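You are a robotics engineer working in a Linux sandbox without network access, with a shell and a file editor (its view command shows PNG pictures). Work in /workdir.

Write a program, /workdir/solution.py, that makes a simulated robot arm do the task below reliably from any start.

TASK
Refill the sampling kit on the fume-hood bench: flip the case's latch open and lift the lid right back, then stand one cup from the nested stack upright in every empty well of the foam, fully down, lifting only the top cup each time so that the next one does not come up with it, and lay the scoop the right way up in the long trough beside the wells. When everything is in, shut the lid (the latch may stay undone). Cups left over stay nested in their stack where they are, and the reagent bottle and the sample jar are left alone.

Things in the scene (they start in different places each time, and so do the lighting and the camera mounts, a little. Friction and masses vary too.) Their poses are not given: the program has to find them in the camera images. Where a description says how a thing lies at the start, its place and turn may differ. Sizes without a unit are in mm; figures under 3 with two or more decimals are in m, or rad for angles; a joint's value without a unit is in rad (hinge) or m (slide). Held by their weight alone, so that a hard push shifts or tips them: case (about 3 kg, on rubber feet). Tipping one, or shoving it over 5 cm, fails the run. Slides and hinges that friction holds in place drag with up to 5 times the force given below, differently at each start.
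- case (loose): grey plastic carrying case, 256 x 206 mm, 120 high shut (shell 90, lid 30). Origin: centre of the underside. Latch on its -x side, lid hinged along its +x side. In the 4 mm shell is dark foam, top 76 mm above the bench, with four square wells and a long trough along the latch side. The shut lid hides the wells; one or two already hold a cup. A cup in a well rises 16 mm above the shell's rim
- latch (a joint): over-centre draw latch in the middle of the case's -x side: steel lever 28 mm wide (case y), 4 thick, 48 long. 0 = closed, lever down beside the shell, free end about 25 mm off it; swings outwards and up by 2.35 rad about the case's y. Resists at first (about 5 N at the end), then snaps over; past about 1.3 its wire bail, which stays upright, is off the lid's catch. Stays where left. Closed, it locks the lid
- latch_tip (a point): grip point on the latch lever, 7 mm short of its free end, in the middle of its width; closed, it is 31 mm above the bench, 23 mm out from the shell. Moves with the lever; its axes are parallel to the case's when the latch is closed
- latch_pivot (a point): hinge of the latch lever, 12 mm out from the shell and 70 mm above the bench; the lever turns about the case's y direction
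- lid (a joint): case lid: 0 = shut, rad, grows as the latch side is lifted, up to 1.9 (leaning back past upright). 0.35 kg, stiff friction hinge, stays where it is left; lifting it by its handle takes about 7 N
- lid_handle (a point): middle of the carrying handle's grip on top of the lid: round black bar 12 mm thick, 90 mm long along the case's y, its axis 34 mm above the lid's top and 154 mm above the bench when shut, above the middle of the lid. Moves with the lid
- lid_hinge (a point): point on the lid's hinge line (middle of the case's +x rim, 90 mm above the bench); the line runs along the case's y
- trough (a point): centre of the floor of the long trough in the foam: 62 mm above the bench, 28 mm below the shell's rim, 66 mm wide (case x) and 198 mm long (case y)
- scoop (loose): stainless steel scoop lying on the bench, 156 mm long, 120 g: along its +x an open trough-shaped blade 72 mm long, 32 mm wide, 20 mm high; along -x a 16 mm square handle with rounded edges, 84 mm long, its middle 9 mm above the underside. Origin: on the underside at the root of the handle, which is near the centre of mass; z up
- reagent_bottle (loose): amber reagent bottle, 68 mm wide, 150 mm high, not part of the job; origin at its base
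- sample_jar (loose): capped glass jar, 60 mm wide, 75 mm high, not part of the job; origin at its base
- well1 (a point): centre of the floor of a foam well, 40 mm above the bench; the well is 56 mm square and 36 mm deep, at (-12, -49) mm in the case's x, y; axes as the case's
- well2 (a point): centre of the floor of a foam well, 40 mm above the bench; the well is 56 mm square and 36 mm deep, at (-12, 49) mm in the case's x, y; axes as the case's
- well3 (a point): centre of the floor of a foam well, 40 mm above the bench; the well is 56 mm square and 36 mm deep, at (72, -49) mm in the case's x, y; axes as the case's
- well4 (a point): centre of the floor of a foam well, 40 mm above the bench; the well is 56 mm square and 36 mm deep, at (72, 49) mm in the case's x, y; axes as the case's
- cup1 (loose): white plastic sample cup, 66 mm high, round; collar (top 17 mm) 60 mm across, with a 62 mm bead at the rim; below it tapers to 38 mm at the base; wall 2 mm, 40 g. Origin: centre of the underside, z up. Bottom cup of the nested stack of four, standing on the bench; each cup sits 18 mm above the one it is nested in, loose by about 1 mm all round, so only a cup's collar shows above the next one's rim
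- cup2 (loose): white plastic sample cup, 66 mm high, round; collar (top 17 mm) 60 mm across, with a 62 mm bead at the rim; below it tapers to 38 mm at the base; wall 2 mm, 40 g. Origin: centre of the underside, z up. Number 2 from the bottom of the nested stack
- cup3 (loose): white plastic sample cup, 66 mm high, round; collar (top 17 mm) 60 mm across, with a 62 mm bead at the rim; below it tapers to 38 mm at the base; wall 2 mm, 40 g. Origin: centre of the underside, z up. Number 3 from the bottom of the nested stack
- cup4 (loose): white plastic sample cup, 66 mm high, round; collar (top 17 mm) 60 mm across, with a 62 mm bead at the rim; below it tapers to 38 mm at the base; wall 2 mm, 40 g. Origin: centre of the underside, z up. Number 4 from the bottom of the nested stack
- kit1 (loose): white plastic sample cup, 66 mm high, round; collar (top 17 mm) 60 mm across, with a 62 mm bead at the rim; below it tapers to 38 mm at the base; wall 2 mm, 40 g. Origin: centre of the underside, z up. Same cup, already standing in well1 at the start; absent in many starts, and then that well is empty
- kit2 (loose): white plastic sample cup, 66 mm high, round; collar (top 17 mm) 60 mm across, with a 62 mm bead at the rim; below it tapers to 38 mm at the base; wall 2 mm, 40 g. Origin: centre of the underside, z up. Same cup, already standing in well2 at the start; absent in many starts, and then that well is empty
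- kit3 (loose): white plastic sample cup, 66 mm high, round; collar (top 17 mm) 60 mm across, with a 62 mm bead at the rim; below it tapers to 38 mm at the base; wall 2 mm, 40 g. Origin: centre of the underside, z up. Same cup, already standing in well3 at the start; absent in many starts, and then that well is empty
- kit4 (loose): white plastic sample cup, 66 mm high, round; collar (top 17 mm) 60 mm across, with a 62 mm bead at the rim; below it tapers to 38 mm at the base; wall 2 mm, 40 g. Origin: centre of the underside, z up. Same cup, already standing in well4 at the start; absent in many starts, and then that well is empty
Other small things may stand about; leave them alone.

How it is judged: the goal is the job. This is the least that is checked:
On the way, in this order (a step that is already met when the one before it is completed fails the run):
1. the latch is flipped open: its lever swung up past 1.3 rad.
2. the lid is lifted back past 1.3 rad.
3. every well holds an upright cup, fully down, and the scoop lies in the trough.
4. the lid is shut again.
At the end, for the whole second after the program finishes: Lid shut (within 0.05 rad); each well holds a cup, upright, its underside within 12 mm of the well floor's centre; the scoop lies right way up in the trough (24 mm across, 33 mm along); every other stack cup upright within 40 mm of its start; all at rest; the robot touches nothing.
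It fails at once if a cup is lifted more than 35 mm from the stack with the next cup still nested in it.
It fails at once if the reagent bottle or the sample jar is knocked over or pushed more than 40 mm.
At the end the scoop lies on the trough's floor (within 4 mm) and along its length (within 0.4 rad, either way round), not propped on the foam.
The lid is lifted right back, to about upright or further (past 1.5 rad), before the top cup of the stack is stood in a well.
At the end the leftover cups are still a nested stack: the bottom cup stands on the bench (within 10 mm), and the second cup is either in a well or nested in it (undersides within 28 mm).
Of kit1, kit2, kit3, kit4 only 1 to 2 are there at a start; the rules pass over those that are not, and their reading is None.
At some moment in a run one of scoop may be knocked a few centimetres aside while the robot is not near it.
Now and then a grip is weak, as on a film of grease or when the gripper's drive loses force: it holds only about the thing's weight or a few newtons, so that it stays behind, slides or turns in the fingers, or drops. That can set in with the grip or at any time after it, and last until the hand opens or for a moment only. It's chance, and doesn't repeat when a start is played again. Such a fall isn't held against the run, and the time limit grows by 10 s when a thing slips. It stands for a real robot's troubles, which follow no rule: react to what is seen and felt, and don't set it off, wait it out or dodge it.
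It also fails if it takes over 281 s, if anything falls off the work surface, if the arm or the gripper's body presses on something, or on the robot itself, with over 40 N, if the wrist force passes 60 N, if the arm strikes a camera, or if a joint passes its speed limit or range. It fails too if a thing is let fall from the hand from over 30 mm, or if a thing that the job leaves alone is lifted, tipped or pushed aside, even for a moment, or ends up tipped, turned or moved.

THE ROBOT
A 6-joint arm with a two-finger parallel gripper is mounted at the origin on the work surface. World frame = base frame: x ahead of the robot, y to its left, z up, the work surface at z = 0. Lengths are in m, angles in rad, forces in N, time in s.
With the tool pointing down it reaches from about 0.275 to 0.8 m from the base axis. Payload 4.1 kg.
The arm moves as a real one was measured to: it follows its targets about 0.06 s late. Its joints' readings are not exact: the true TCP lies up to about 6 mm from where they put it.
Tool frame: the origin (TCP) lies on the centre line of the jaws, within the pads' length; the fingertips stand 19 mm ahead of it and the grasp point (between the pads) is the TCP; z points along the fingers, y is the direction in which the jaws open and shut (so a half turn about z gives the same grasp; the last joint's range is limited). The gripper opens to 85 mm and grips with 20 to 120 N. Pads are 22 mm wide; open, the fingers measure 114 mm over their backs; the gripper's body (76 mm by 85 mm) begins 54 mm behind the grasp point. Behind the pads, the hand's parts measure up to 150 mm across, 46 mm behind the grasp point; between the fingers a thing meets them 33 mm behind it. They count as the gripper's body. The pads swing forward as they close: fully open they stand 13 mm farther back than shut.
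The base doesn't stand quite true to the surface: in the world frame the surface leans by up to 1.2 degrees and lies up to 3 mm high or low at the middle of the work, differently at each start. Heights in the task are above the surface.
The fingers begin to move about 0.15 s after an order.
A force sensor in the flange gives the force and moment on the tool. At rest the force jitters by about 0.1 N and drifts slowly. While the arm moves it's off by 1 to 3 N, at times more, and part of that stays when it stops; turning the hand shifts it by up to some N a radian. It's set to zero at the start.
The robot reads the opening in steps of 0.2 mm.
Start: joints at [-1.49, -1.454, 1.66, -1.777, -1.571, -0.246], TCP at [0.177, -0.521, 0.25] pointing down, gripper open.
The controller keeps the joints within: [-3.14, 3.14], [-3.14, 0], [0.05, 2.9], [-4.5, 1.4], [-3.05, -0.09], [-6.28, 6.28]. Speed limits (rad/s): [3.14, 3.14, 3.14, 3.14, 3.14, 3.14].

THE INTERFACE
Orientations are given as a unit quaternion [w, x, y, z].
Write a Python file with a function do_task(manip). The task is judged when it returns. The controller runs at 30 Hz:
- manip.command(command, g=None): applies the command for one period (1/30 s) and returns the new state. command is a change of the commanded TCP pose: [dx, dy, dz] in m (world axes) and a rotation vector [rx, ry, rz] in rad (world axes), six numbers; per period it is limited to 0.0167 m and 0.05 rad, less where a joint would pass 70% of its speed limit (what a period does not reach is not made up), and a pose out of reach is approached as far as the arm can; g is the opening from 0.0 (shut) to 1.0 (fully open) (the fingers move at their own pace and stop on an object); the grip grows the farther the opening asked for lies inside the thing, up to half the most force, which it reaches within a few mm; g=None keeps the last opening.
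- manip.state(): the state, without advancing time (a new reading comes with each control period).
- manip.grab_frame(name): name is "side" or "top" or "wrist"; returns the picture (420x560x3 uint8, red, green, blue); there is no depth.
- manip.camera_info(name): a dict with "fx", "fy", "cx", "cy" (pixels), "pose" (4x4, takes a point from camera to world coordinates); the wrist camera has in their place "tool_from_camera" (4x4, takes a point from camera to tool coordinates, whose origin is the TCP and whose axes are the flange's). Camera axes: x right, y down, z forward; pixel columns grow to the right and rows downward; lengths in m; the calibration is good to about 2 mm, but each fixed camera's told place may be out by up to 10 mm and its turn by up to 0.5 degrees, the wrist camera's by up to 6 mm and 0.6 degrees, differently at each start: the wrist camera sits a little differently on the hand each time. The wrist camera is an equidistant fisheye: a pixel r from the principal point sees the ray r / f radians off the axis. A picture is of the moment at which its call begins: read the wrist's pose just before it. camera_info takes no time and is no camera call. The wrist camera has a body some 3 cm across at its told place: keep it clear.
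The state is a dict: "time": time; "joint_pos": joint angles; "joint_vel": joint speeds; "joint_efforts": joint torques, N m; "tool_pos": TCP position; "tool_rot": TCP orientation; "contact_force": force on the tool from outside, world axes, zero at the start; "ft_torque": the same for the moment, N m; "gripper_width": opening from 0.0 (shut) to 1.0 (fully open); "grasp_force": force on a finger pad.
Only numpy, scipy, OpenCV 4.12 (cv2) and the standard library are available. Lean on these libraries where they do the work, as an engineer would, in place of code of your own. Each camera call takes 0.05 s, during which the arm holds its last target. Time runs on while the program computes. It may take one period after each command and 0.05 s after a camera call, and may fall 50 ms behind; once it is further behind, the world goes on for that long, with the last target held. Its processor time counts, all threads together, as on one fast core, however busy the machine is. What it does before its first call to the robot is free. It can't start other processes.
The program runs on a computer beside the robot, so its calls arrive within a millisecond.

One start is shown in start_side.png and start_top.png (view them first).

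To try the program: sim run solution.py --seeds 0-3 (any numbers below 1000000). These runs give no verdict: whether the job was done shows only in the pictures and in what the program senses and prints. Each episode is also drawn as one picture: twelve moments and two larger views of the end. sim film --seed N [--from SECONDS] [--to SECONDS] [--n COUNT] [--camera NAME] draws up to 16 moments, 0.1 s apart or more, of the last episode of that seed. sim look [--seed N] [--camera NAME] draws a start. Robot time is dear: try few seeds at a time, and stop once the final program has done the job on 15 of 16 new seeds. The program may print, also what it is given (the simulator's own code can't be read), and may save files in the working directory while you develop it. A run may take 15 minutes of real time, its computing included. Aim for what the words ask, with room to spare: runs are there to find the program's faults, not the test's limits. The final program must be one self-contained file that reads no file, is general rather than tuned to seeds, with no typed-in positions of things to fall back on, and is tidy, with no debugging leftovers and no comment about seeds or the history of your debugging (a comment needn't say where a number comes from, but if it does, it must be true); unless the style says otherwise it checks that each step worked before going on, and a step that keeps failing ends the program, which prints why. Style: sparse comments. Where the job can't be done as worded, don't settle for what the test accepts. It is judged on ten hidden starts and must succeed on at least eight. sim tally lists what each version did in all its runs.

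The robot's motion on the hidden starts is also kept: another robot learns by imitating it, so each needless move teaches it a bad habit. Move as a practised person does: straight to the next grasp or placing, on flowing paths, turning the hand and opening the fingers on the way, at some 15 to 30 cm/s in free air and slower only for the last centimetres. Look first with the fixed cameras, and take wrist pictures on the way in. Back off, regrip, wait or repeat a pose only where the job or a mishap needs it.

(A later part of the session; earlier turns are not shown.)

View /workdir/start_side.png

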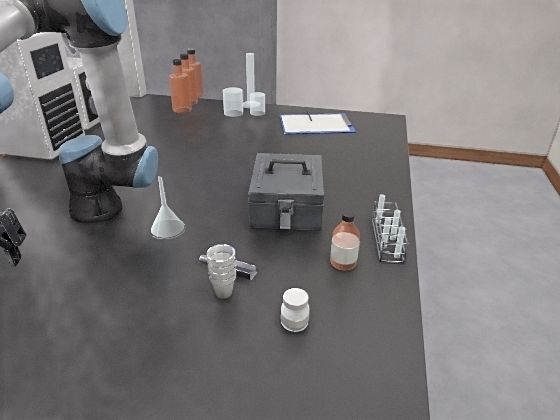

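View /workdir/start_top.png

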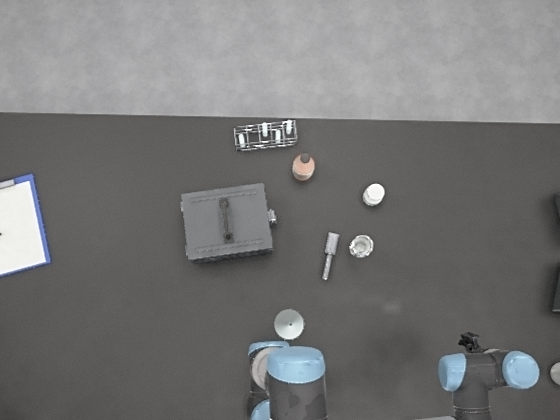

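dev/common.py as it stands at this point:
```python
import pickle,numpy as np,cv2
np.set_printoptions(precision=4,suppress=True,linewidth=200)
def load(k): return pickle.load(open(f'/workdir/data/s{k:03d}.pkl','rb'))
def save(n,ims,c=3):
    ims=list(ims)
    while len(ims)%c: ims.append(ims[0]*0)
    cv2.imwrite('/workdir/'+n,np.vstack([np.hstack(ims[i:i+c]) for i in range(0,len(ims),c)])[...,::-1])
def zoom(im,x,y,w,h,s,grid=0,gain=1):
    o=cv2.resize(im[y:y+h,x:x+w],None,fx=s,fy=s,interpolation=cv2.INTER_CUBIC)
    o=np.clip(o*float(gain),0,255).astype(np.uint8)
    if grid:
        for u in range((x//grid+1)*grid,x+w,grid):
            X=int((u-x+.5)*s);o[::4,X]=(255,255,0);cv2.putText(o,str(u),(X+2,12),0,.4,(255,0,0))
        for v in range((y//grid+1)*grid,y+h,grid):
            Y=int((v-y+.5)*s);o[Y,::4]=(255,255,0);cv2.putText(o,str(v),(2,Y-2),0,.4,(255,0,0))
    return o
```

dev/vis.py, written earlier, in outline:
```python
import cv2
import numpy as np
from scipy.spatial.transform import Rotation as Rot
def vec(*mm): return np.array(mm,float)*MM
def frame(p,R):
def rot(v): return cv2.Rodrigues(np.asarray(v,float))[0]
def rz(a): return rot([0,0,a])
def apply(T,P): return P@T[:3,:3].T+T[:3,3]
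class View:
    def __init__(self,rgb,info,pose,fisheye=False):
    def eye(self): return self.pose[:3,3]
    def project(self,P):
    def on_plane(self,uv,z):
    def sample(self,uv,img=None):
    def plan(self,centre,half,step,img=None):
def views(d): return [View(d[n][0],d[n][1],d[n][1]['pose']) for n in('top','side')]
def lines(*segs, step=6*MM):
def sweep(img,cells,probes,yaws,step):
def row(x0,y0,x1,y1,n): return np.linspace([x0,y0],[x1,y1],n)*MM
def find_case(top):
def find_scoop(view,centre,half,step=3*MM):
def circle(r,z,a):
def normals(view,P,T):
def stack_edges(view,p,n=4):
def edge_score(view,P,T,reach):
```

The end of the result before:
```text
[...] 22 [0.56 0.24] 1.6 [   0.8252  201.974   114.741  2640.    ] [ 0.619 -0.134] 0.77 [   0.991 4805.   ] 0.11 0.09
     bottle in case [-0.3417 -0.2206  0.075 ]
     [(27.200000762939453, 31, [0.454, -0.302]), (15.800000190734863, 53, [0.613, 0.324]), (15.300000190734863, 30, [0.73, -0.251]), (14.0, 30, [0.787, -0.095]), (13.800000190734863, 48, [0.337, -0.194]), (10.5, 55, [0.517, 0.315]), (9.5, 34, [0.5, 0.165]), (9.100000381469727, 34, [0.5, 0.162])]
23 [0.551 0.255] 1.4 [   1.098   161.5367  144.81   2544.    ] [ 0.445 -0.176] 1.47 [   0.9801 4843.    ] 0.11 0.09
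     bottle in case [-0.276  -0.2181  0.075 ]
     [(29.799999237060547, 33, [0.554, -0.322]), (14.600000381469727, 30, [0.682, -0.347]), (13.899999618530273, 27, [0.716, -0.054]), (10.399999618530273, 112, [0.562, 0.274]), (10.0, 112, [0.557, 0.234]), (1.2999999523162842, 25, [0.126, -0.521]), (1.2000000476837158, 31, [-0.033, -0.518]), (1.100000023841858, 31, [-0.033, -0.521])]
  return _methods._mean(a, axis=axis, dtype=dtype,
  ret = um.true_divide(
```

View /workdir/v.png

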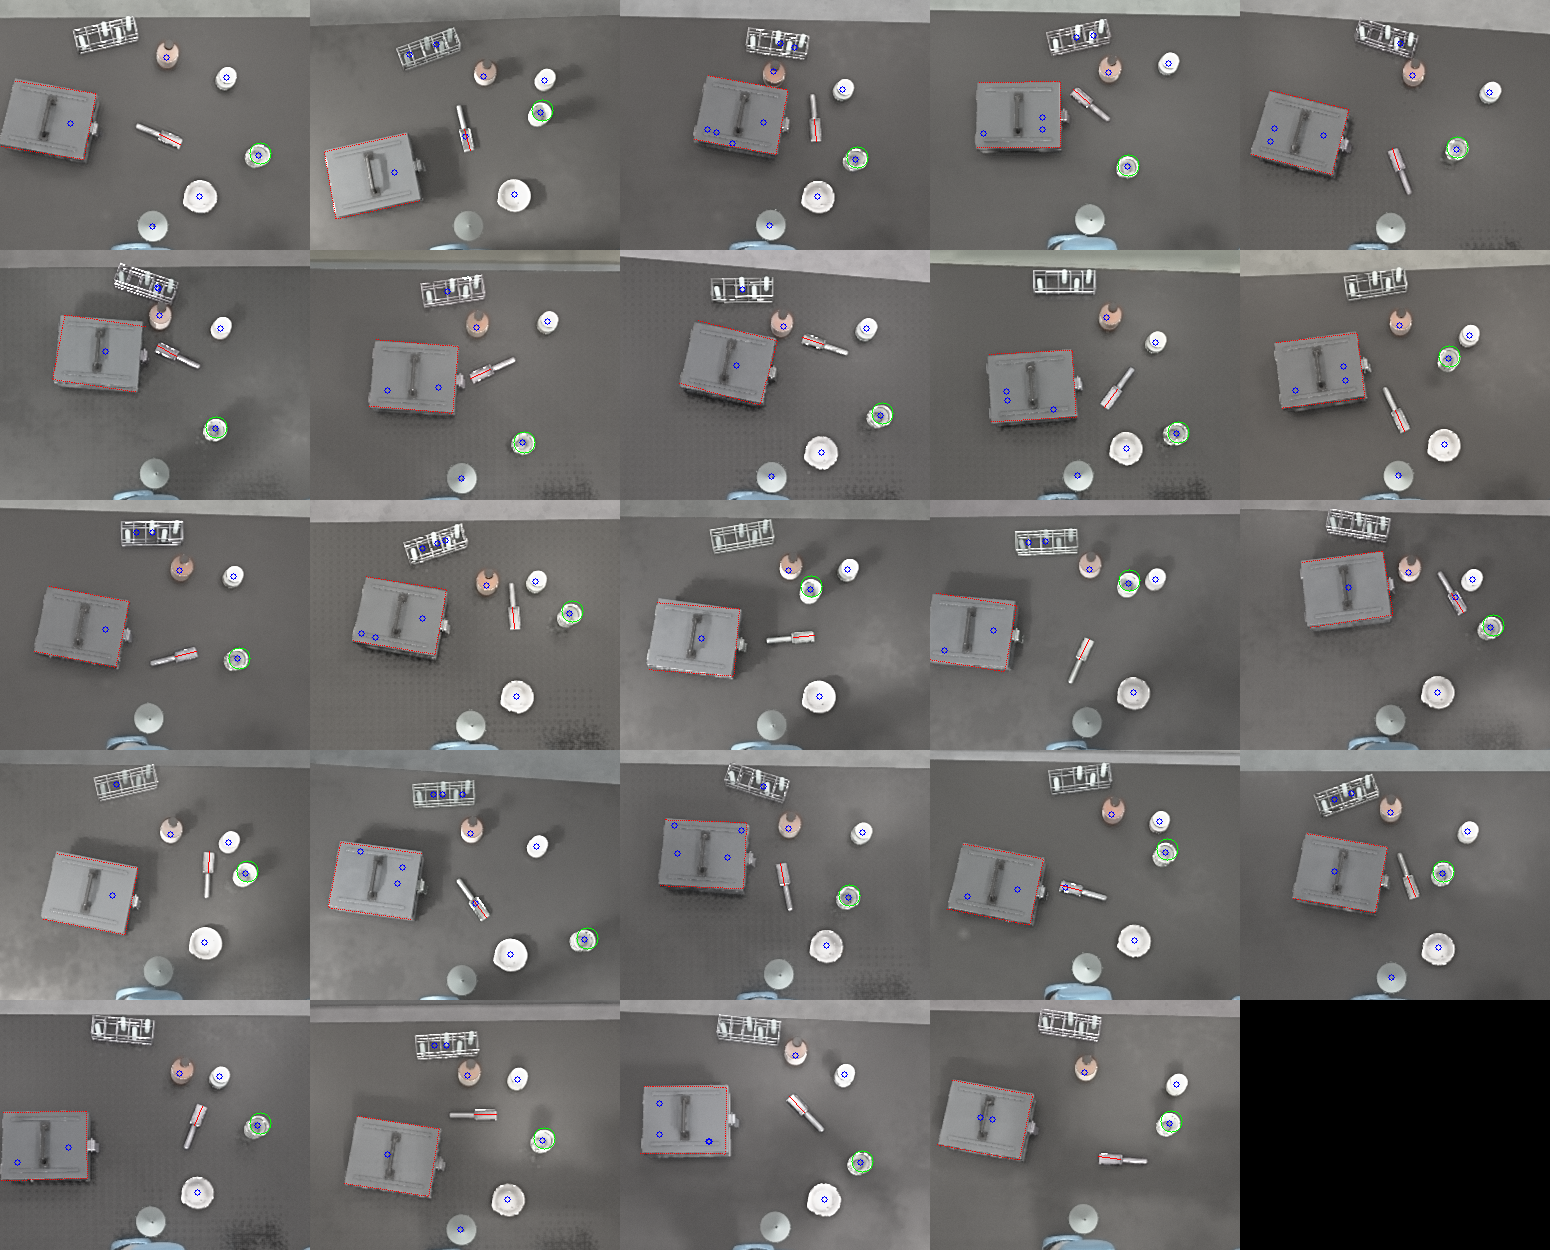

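```bash
cd /workdir/dev; cat > arm.py <<'E'

DT=1/30
def log_rot(R): return Rot.from_matrix(R).as_rotvec()
def down(yaw): return rz(yaw)@np.diag([1.,-1,-1])
class Arm:
    def __init__(self,manip):
        self.manip=manip;self.state=manip.state();self.sent=self.pose;self.opening=1.
        self.weights=np.hanning(13)[1:-1];self.weights/=self.weights.sum()
        self.halt()
    @property
    def pose(self):
        return frame(self.state['tool_pos'],Rot.from_quat(self.state['tool_rot'],scalar_first=True).as_matrix())
    def halt(self):
        self.goal=self.sent;self.queue=[self.sent]*len(self.weights)
    def step(self,goal=None):
        if goal is not None:self.goal=goal
        self.queue=self.queue[1:]+[self.goal]
        T=np.tensordot(self.weights,self.queue,1);u,_,v=np.linalg.svd(T[:3,:3]);T[:3,:3]=u@v
        self.state=self.manip.command(np.r_[T[:3,3]-self.sent[:3,3],log_rot(T[:3,:3]@self.sent[:3,:3].T)],self.opening)
        self.sent=T
    def line(self,T,speed=.25,until=None):
        A=self.goal;d=T[:3,3]-A[:3,3];r=log_rot(T[:3,:3]@A[:3,:3].T)
        n=max(1,int(np.ceil(max(np.linalg.norm(d)/speed,np.linalg.norm(r)/1.3)/DT)))
        for i in range(1,n+1):
            self.step(frame(A[:3,3]+d*i/n,rot(r*i/n)@A[:3,:3]))
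            if until and until():self.halt();return True
        return False
    def settle(self,n=14):
        for _ in range(n):self.step()
E
cat vis.py arm.py > ex1.py; cat >> ex1.py <<'E'
import pickle
def do_task(m):
    np.set_printoptions(precision=4,suppress=True)
    a=Arm(m);L=[]
    def shot(tag):
        s=m.state();L.append((tag,s,m.grab_frame('wrist')))
    d={n:(m.grab_frame(n),m.camera_info(n)) for n in('side','top','wrist')}
    top,side=views(d);C=find_case(top)[0];sp,sy,*_=find_scoop(top,vec(520,-50,10),.42)
    shot('start')
    st=np.array([.469,-.372,0])
    a.line(frame(st+[0,0,.25],down(-1.2)));a.settle(20);shot('stack')
    a.line(frame(st+[0,0,.18],down(-1.2)));a.settle(20);shot('stack')
    a.line(frame(st+[0,0,.14],down(-1.2)));a.settle(20);shot('stack')
    a.line(frame(st+[0,0,.22],down(-1.2)))
    a.line(frame(sp+[0,0,.2],down(sy-np.pi)));a.settle(20);shot('scoop')
    a.line(frame(sp+[0,0,.09],down(sy-np.pi)));a.settle(20);shot('scoop')
    a.line(frame(sp+[0,0,.25],down(sy-np.pi)))
    for p,yaw,tilt in[((-250,0,230),0,-.5),((-190,0,150),0,-.55),((-100,0,260),0,0),((-40,0,230),0,-.3),((0,60,260),-1.57,0),((0,0,220),-1.57,0),((60,0,260),-3.1,0),((0,0,250),-3.1,.35),((0,-50,260),-1.57,0),((0,-50,260),1.0,0)]:
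        T=C@frame(vec(*p),rot([0,tilt,0])@down(yaw))
        a.line(T);a.settle(20);shot('case');print(a.pose[:3,3]-T[:3,3],a.state['joint_pos'],a.state['contact_force'])
    a.line(C@frame(vec(-200,0,260),down(0)));a.settle()
    a.line(C@frame(vec(-100,0,260),down(0)));shot('moving')
    a.line(C@frame(vec(-60,0,260),down(0)));a.opening=0;a.settle(30);shot('shut')
    a.line(C@frame(vec(-60,0,160),down(0)));a.settle();f0=a.state['contact_force']
    a.line(C@frame(vec(-60,0,120),down(0)),.008,lambda:a.state['contact_force'][2]-f0[2]>3);print('touch',a.pose[:3,3],a.state['contact_force']-f0,a.state['gripper_width']);shot('touch')
    a.line(C@frame(vec(-60,0,200),down(0)));a.settle()
    pickle.dump((d,L,C),open('/workdir/data/ex1.pkl','wb'))
E
cd ..; sim run dev/ex1.py --seeds 0; cd dev; python3 -c "
from common import *
d,L,C=pickle.load(open('/workdir/data/ex1.pkl','rb'));save('v.png',[l[2] for l in L[1:17]],4)"
```

View /workdir/v.png

```text
seed 0: ran (32.14 s, 0.11 s of it while the program computed)
  peaks (forces smoothed over 0.04 s; joint_speed as a share of its limit): {'wrist_N': 7.17, 'joint_speed': 0.46}
  printed:
    [ 0.  0. -0.] [-0.4469 -1.4828  1.7896 -1.7297 -1.0913 -1.8831] [ -5.3169 -10.8736  -2.3943]
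    [ 0. -0.  0.] [-0.3535 -1.3894  1.934  -2.0044 -1.031  -1.7842] [ -5.29   -10.2491  -3.0958]
    [ 0. -0.  0.] [ 0.0606 -1.3657  1.5315 -1.7366 -1.5708 -1.3394] [ -5.6548 -11.2943  -0.3628]
    [ 0. -0.  0.] [ 0.0346 -1.3556  1.6438 -1.9221 -1.2773 -1.3561] [ -5.8385 -11.4967  -1.6806]
    [0. 0. 0.] [ 0.2595 -1.3603  1.5248 -1.7354 -1.5708  0.4295] [-6.3883 -2.5288 -0.2262]
    [-0.  0.  0.] [ 0.2197 -1.2267  1.4549 -1.799  -1.5708  0.3896] [-6.7259 -2.1674 -0.0505]
    [0. 0. 0.] [ 0.3043 -1.1553  1.2509 -1.6664 -1.5708  2.0043] [ 2.6864 -1.14   -0.0481]
    [ 0. -0.  0.] [ 0.34   -1.1055  1.1982 -1.4868 -1.8746  2.0672] [ 2.4735 -1.0674 -2.1133]
    [-0. -0.  0.] [ 0.1912 -1.14    1.2289 -1.6596 -1.5708  0.3612] [-6.6864 -2.1892  0.1891]
    [ 0. -0.  0.] [ 0.1912 -1.14    1.2288 -1.6596 -1.5708 -2.2088] [  0.6399 -12.4119  -0.0773]
    touch [0.5708 0.2079 0.1453] [-1.7114 -0.839   5.4126] 0.0
seed 0 drawn, picture: /workdir/pics/film_25_0.png
1 run
```

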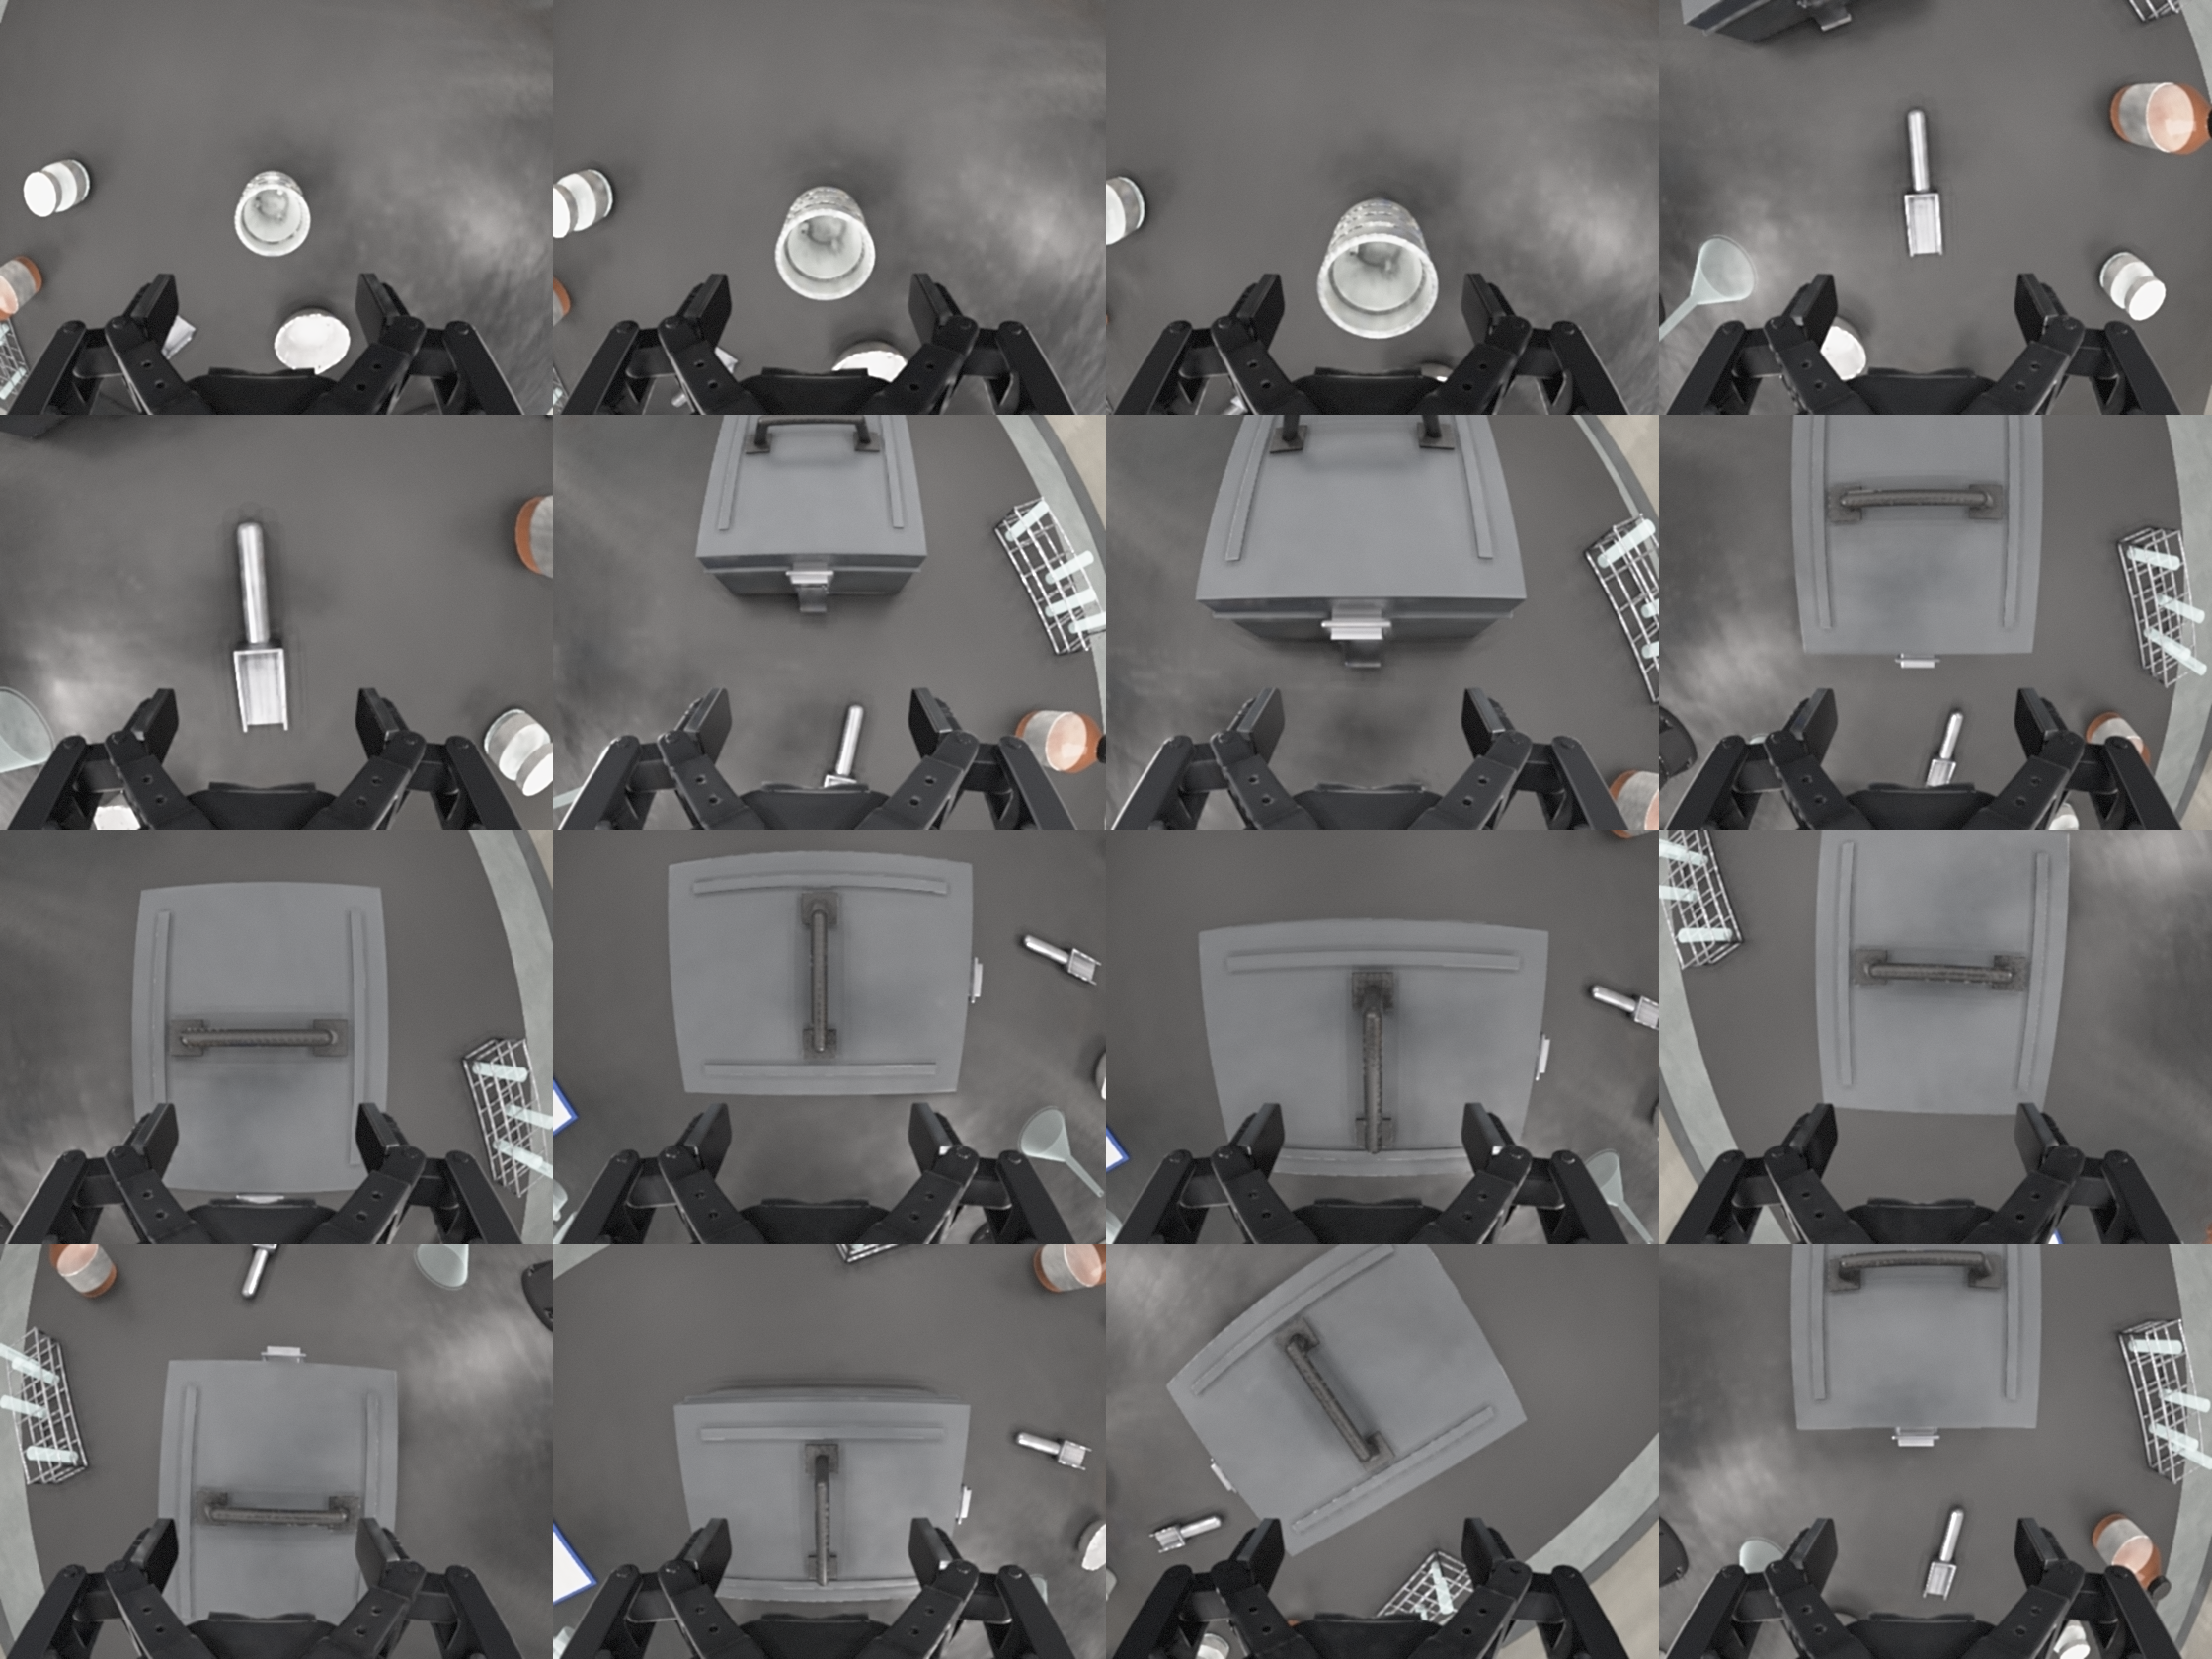

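```bash
cd /workdir/dev; cat > he.py <<'E'
from common import *
from vis import *
from scipy.optimize import least_squares
d,L,C=pickle.load(open('/workdir/data/ex1.pkl','rb'));info=d['wrist'][1];T0=info['tool_from_camera']
def pose(s):return frame(s['tool_pos'],Rot.from_quat(s['tool_rot'],scalar_first=True).as_matrix())
V=[(View(im,info,None,True),pose(s)) for t,s,im in L if t in('case','moving')]
def setup(x):
    Tc=frame(T0[:3,3]+x[6:9],rot(x[9:12])@T0[:3,:3])
    for v,p in V:v.pose=p@Tc;v.f=np.ones(2)*info['fx']*(1+x[12]);v.c=np.array([info['cx'],info['cy']])+x[13:15]*300
    a,b=128+x[15]*1000,103+x[16]*1000
    P,T=PT
    P=P*[a/128,b/103,1];M=C@frame(x[:3],rot(x[3:6]));return apply(M,P),T@M[:3,:3].T
c=[(-128,-103,120),(128,-103,120),(128,103,120),(-128,103,120)]
PT=lines(*[(c[i],c[(i+1)%4]) for i in range(4)])
def match(v,P,T,R):
    u,n=normals(v,P,T);s=np.arange(-R-1,R+1.1,.5);pr=v.sample(u[:,None]+n[:,None]*s[:,None]);e=pr[:,2:]-pr[:,:-2]
    i=e[:,1:-1].argmax(1)+1;k=np.arange(len(i));a,b,cc=e[k,i-1],e[k,i],e[k,i+1]
    o=s[i+1]+.5*np.clip(.5*(a-cc)/np.minimum(a-2*b+cc,-1e-6),-1,1)
    return u+n*o[:,None],n,(b>3)&(u[:,1]>4)&(u[:,1]<270+80*(abs(u[:,0]-270)<70))
for name,sig in(('fixed intr',[1e-6]*3+[1e-6]*2),('free dims',[1e-6]*3+[.01]*2),('free intr',[.02]*3+[1e-6]*2),('all',[.02]*3+[.01]*2)):
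    x=np.zeros(17);sg=np.r_[[.03]*3,[.03]*3,[.01]*3,[.02]*3,sig]
    for R in(20,12,6,3,2):
        P,T=setup(x);M=[match(v,P,T,R) for v,_ in V]
        def res(x):
            P,T=setup(x);return np.concatenate([((v.project(P)-u)*n).sum(1)*w for (v,_),(u,n,w) in zip(V,M)]+[x/sg])
        r=least_squares(res,x,loss='cauchy',f_scale=R/4,x_scale=sg);x=r.x
    print(name,x*1000,[round(float(np.median(abs(e[m[2]]))),2) for e,m in zip(r.fun[:-17].reshape(len(V),-1),M)])
    M=C@frame(x[:3],rot(x[3:6]));print('touch tcp in case',apply(np.linalg.inv(M),L[-1][1]['tool_pos']))
save('v.png',[zoom(L[2][2],200,170,150,150,5),zoom(L[3][2],190,190,150,150,5),zoom(L[5][2],140,95,250,250,3),zoom(L[7][2],190,150,150,150,5)],2)
E
python3 he.py
```

View /workdir/v.png

```text
fixed intr [  2.3091   8.6661   6.7595   1.353   -9.4266 -16.2841   3.2394  -2.9986   1.6525 -10.3482   4.8843  13.1983   0.      -0.       0.      -0.      -0.    ] [0.21, 0.23, 0.3, 0.14, 0.14, 0.29, 0.08, 0.11, 0.41, 0.16, 0.41]
touch tcp in case [-0.0609 -0.0095  0.1391]
free dims [  2.3336   8.7228   6.74     2.4692 -10.6072 -16.2421   3.2475  -3.0807   2.3292 -10.5972   4.5392  13.2278   0.      -0.       0.      -0.2648  -0.2798] [0.19, 0.24, 0.27, 0.11, 0.13, 0.33, 0.08, 0.16, 0.26, 0.17, 0.35]
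touch tcp in case [-0.0607 -0.0094  0.1392]
free intr [  2.3092   8.6663   6.6684   1.3672  -9.506  -16.2792   3.1981  -3.0553   1.1931  -8.8293   2.9968  13.4991   1.7331  -1.8162   2.713   -0.      -0.    ] [0.21, 0.23, 0.27, 0.1, 0.13, 0.3, 0.08, 0.11, 0.5, 0.16, 0.38]
touch tcp in case [-0.0608 -0.0095  0.1392]
all [  2.3492   8.7075   6.6797   2.313  -10.7877 -16.2044   3.2423  -3.0941   1.7992  -9.7129   3.6894  13.3272   2.0452  -0.9654   1.5711  -0.2723  -0.2904] [0.2, 0.26, 0.26, 0.12, 0.14, 0.34, 0.09, 0.14, 0.26, 0.15, 0.34]
touch tcp in case [-0.0607 -0.0094  0.1393]
```

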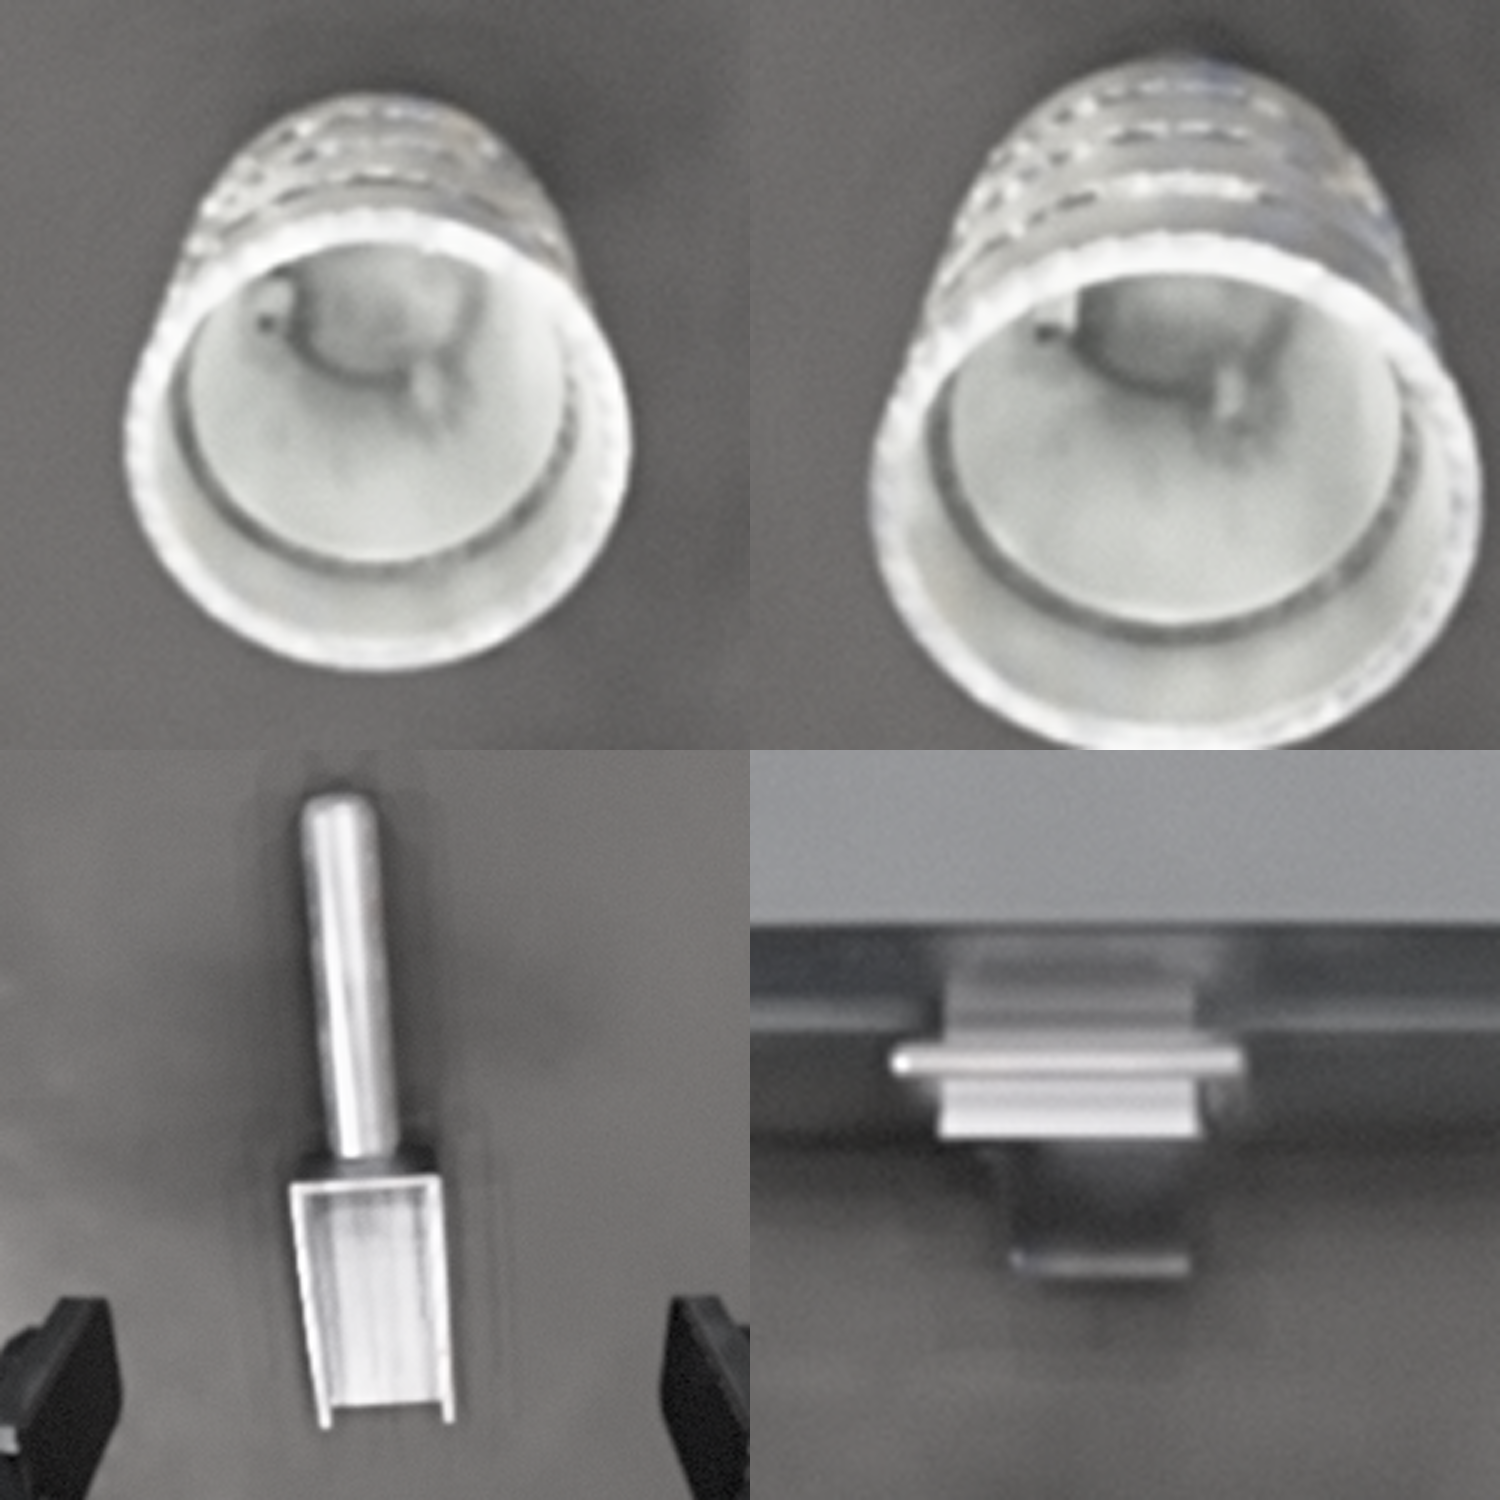

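```bash
cd /workdir/dev; cat > t2.py <<'E'
from common import *
from vis import *
from scipy.optimize import least_squares
d,L,C=pickle.load(open('/workdir/data/ex1.pkl','rb'));info=d['wrist'][1];T0=info['tool_from_camera']
def pose(s):return frame(s['tool_pos'],Rot.from_quat(s['tool_rot'],scalar_first=True).as_matrix())
Tc=frame(T0[:3,3]+vec(3.2,-3.05,1.9),rot(vec(-9.5,4,8))@T0[:3,:3])
def match(v,P,T,pol,R):
    u,n=normals(v,P,T);s=np.arange(-R-1,R+1.1,.5);pr=v.sample(u[:,None]+n[:,None]*s[:,None]);e=(pr[:,2:]-pr[:,:-2])*pol[:,None]
    i=e[:,1:-1].argmax(1)+1;k=np.arange(len(i));a,b,cc=e[k,i-1],e[k,i],e[k,i+1]
    o=s[i+1]+.5*np.clip(.5*(a-cc)/np.minimum(a-2*b+cc,-1e-6),-1,1)
    return u+n*o[:,None],n,(b>3)
def run(tag,model,x,sg,Rs):
    V=[View(im,info,pose(s)@Tc,True) for t,s,im in L if t==tag];x0=x.copy()
    for R in Rs:
        M=[match(v,*model(x),R) for v in V]
        r=least_squares(lambda x:np.concatenate([((v.project(model(x)[0])-u)*n).sum(1)*w for v,(u,n,w) in zip(V,M)]+[(x-x0)/sg]),x,loss='cauchy',f_scale=R/4,x_scale=sg);x=r.x
    print(x*1000,np.median(abs(r.fun)))
    for v in V:
        u=v.project(model(x)[0]);c=u.mean(0).astype(int)-120;o=zoom(v.rgb,c[0],c[1],240,240,3)
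        for p in u:cv2.circle(o,((p-c+.5)*3).astype(int),1,(255,0,0),-1)
        ims.append(o)
    return x
ims=[]
def cup(x):
    a=-1.2
    ps=[circle(x[3],0,a+np.pi+np.linspace(-1.7,1.7,30)),circle(x[4],x[5],a+np.linspace(-1,1,12)),circle(x[6],x[7],a+np.linspace(-.9,.9,12)),circle(x[8],x[9],a+np.pi+np.linspace(-1.2,1.2,14))]
    P,T=map(np.vstack,zip(*ps));return P+x[:3],T,np.repeat([1,-1,1,1],[30,12,12,14])
v=View(L[2][2],info,pose(L[2][1])@Tc,True);p=v.on_plane((275.3,258),.122);print(p)
x=run('stack',cup,np.r_[p,.031,.0278,0,.031,0,.0255,-.017],np.r_[[.01]*3,[.002]*7],(6,3,3,2,2))
def scoop(x):
    m=x*1000
    S=[((-78,m[4],m[5]),(-10,m[4],m[5])),((-10,-m[4],m[5]),(-78,-m[4],m[5])),((m[6],-4,m[5]),(m[6],4,m[5])),((3,m[7],m[8]),(68,m[7],m[8])),((68,-m[7],m[8]),(3,-m[7],m[8])),((m[9],-14,m[8]),(m[9],14,m[8])),((72,11,m[10]),(72,-11,m[10]))]
    P=np.vstack([np.linspace(a,b,8) for a,b in S])*MM;T=np.repeat([np.subtract(b,a)/np.linalg.norm(np.subtract(b,a)) for a,b in S],8,0)
    R=rz(x[3]);return P@R.T+x[:3],T@R.T,-np.ones(len(P))
v=View(L[5][2],info,pose(L[5][1])@Tc,True);p=v.on_plane((261.5,238),.023);q=v.on_plane((269,319),.023)-p
y=run('scoop',scoop,np.r_[p[:2],.003,np.arctan2(q[1],q[0]),.008,.012,-.084,.016,.02,0,.002],np.r_[[.01]*3,.1,[.002]*7],(5,3,3,2,2))
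M=C@frame(vec(2.3,8.7,6.75),rot(vec(1.8,-10,-16.3)));print(apply(np.linalg.inv(M),x[:3]),apply(np.linalg.inv(M),y[:3]))
save('v.png',ims,3)
E
python3 t2.py
```

View /workdir/v.png

```text
[ 0.4643 -0.3672  0.122 ]
[ 463.14   -363.4298  118.5468   31.612    28.2616   -0.4086   32.4246    0.0476   25.3215  -18.6017] 0.21475033793073078
[  540.1907   -71.7477     2.1178 -1956.7989     7.1459   -12.4012   -82.4493    16.9559    19.9941    -0.4648     2.0125] 0.2242811468740189
[-0.6424 -0.01    0.1182] [-0.3426 -0.0317 -0.0012]
```

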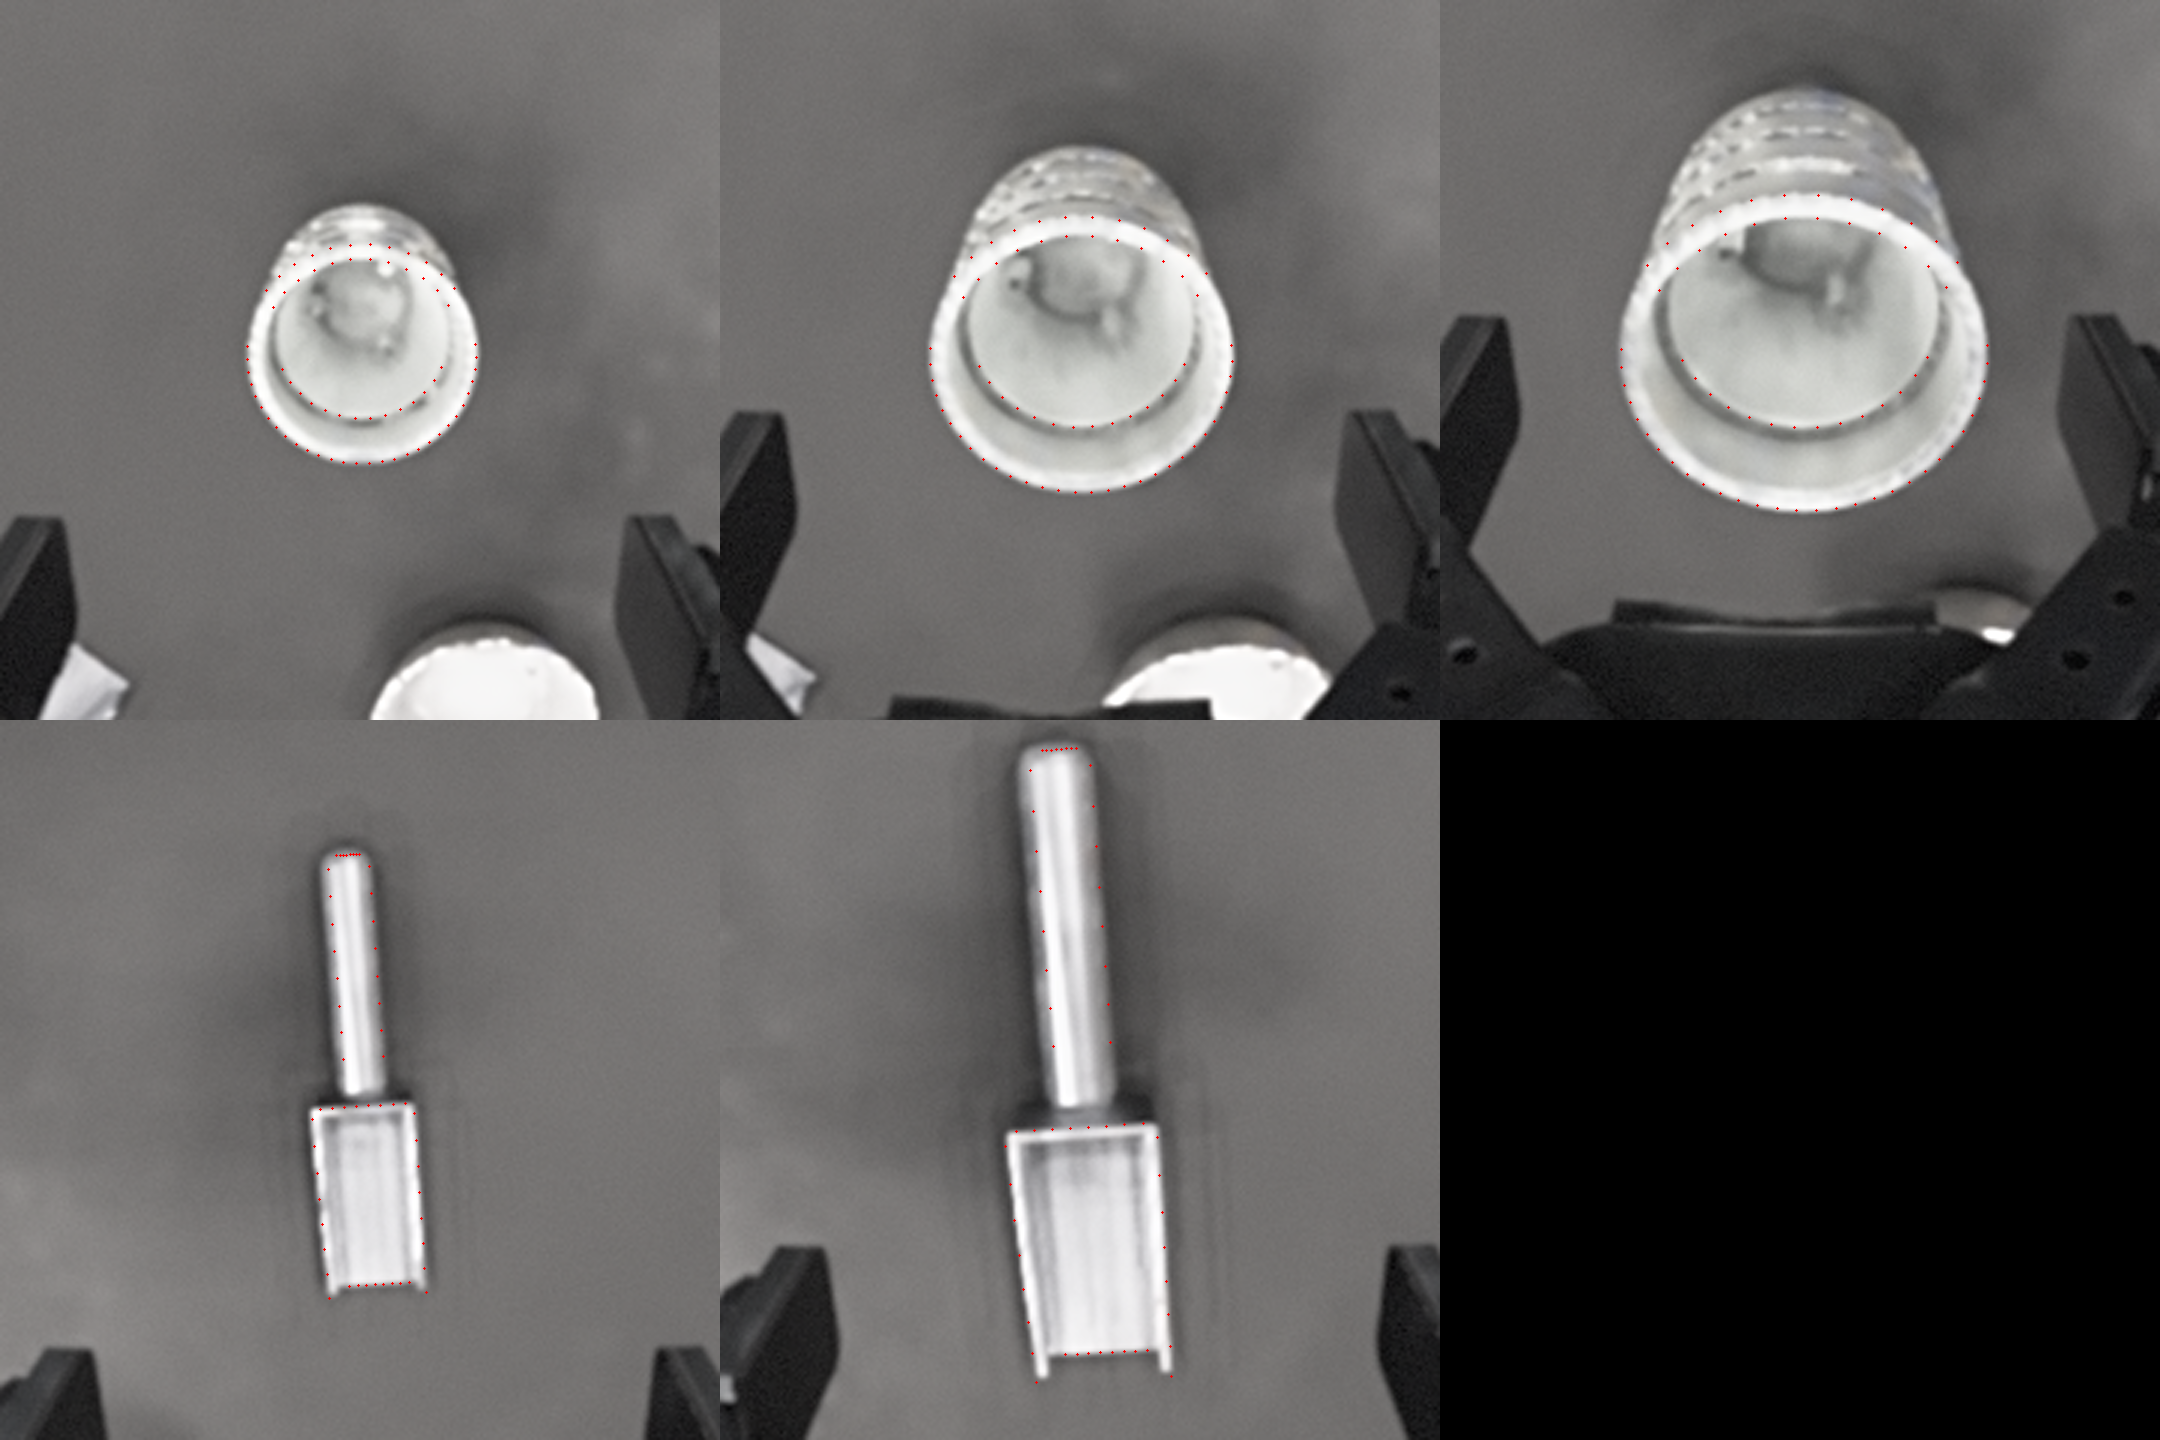

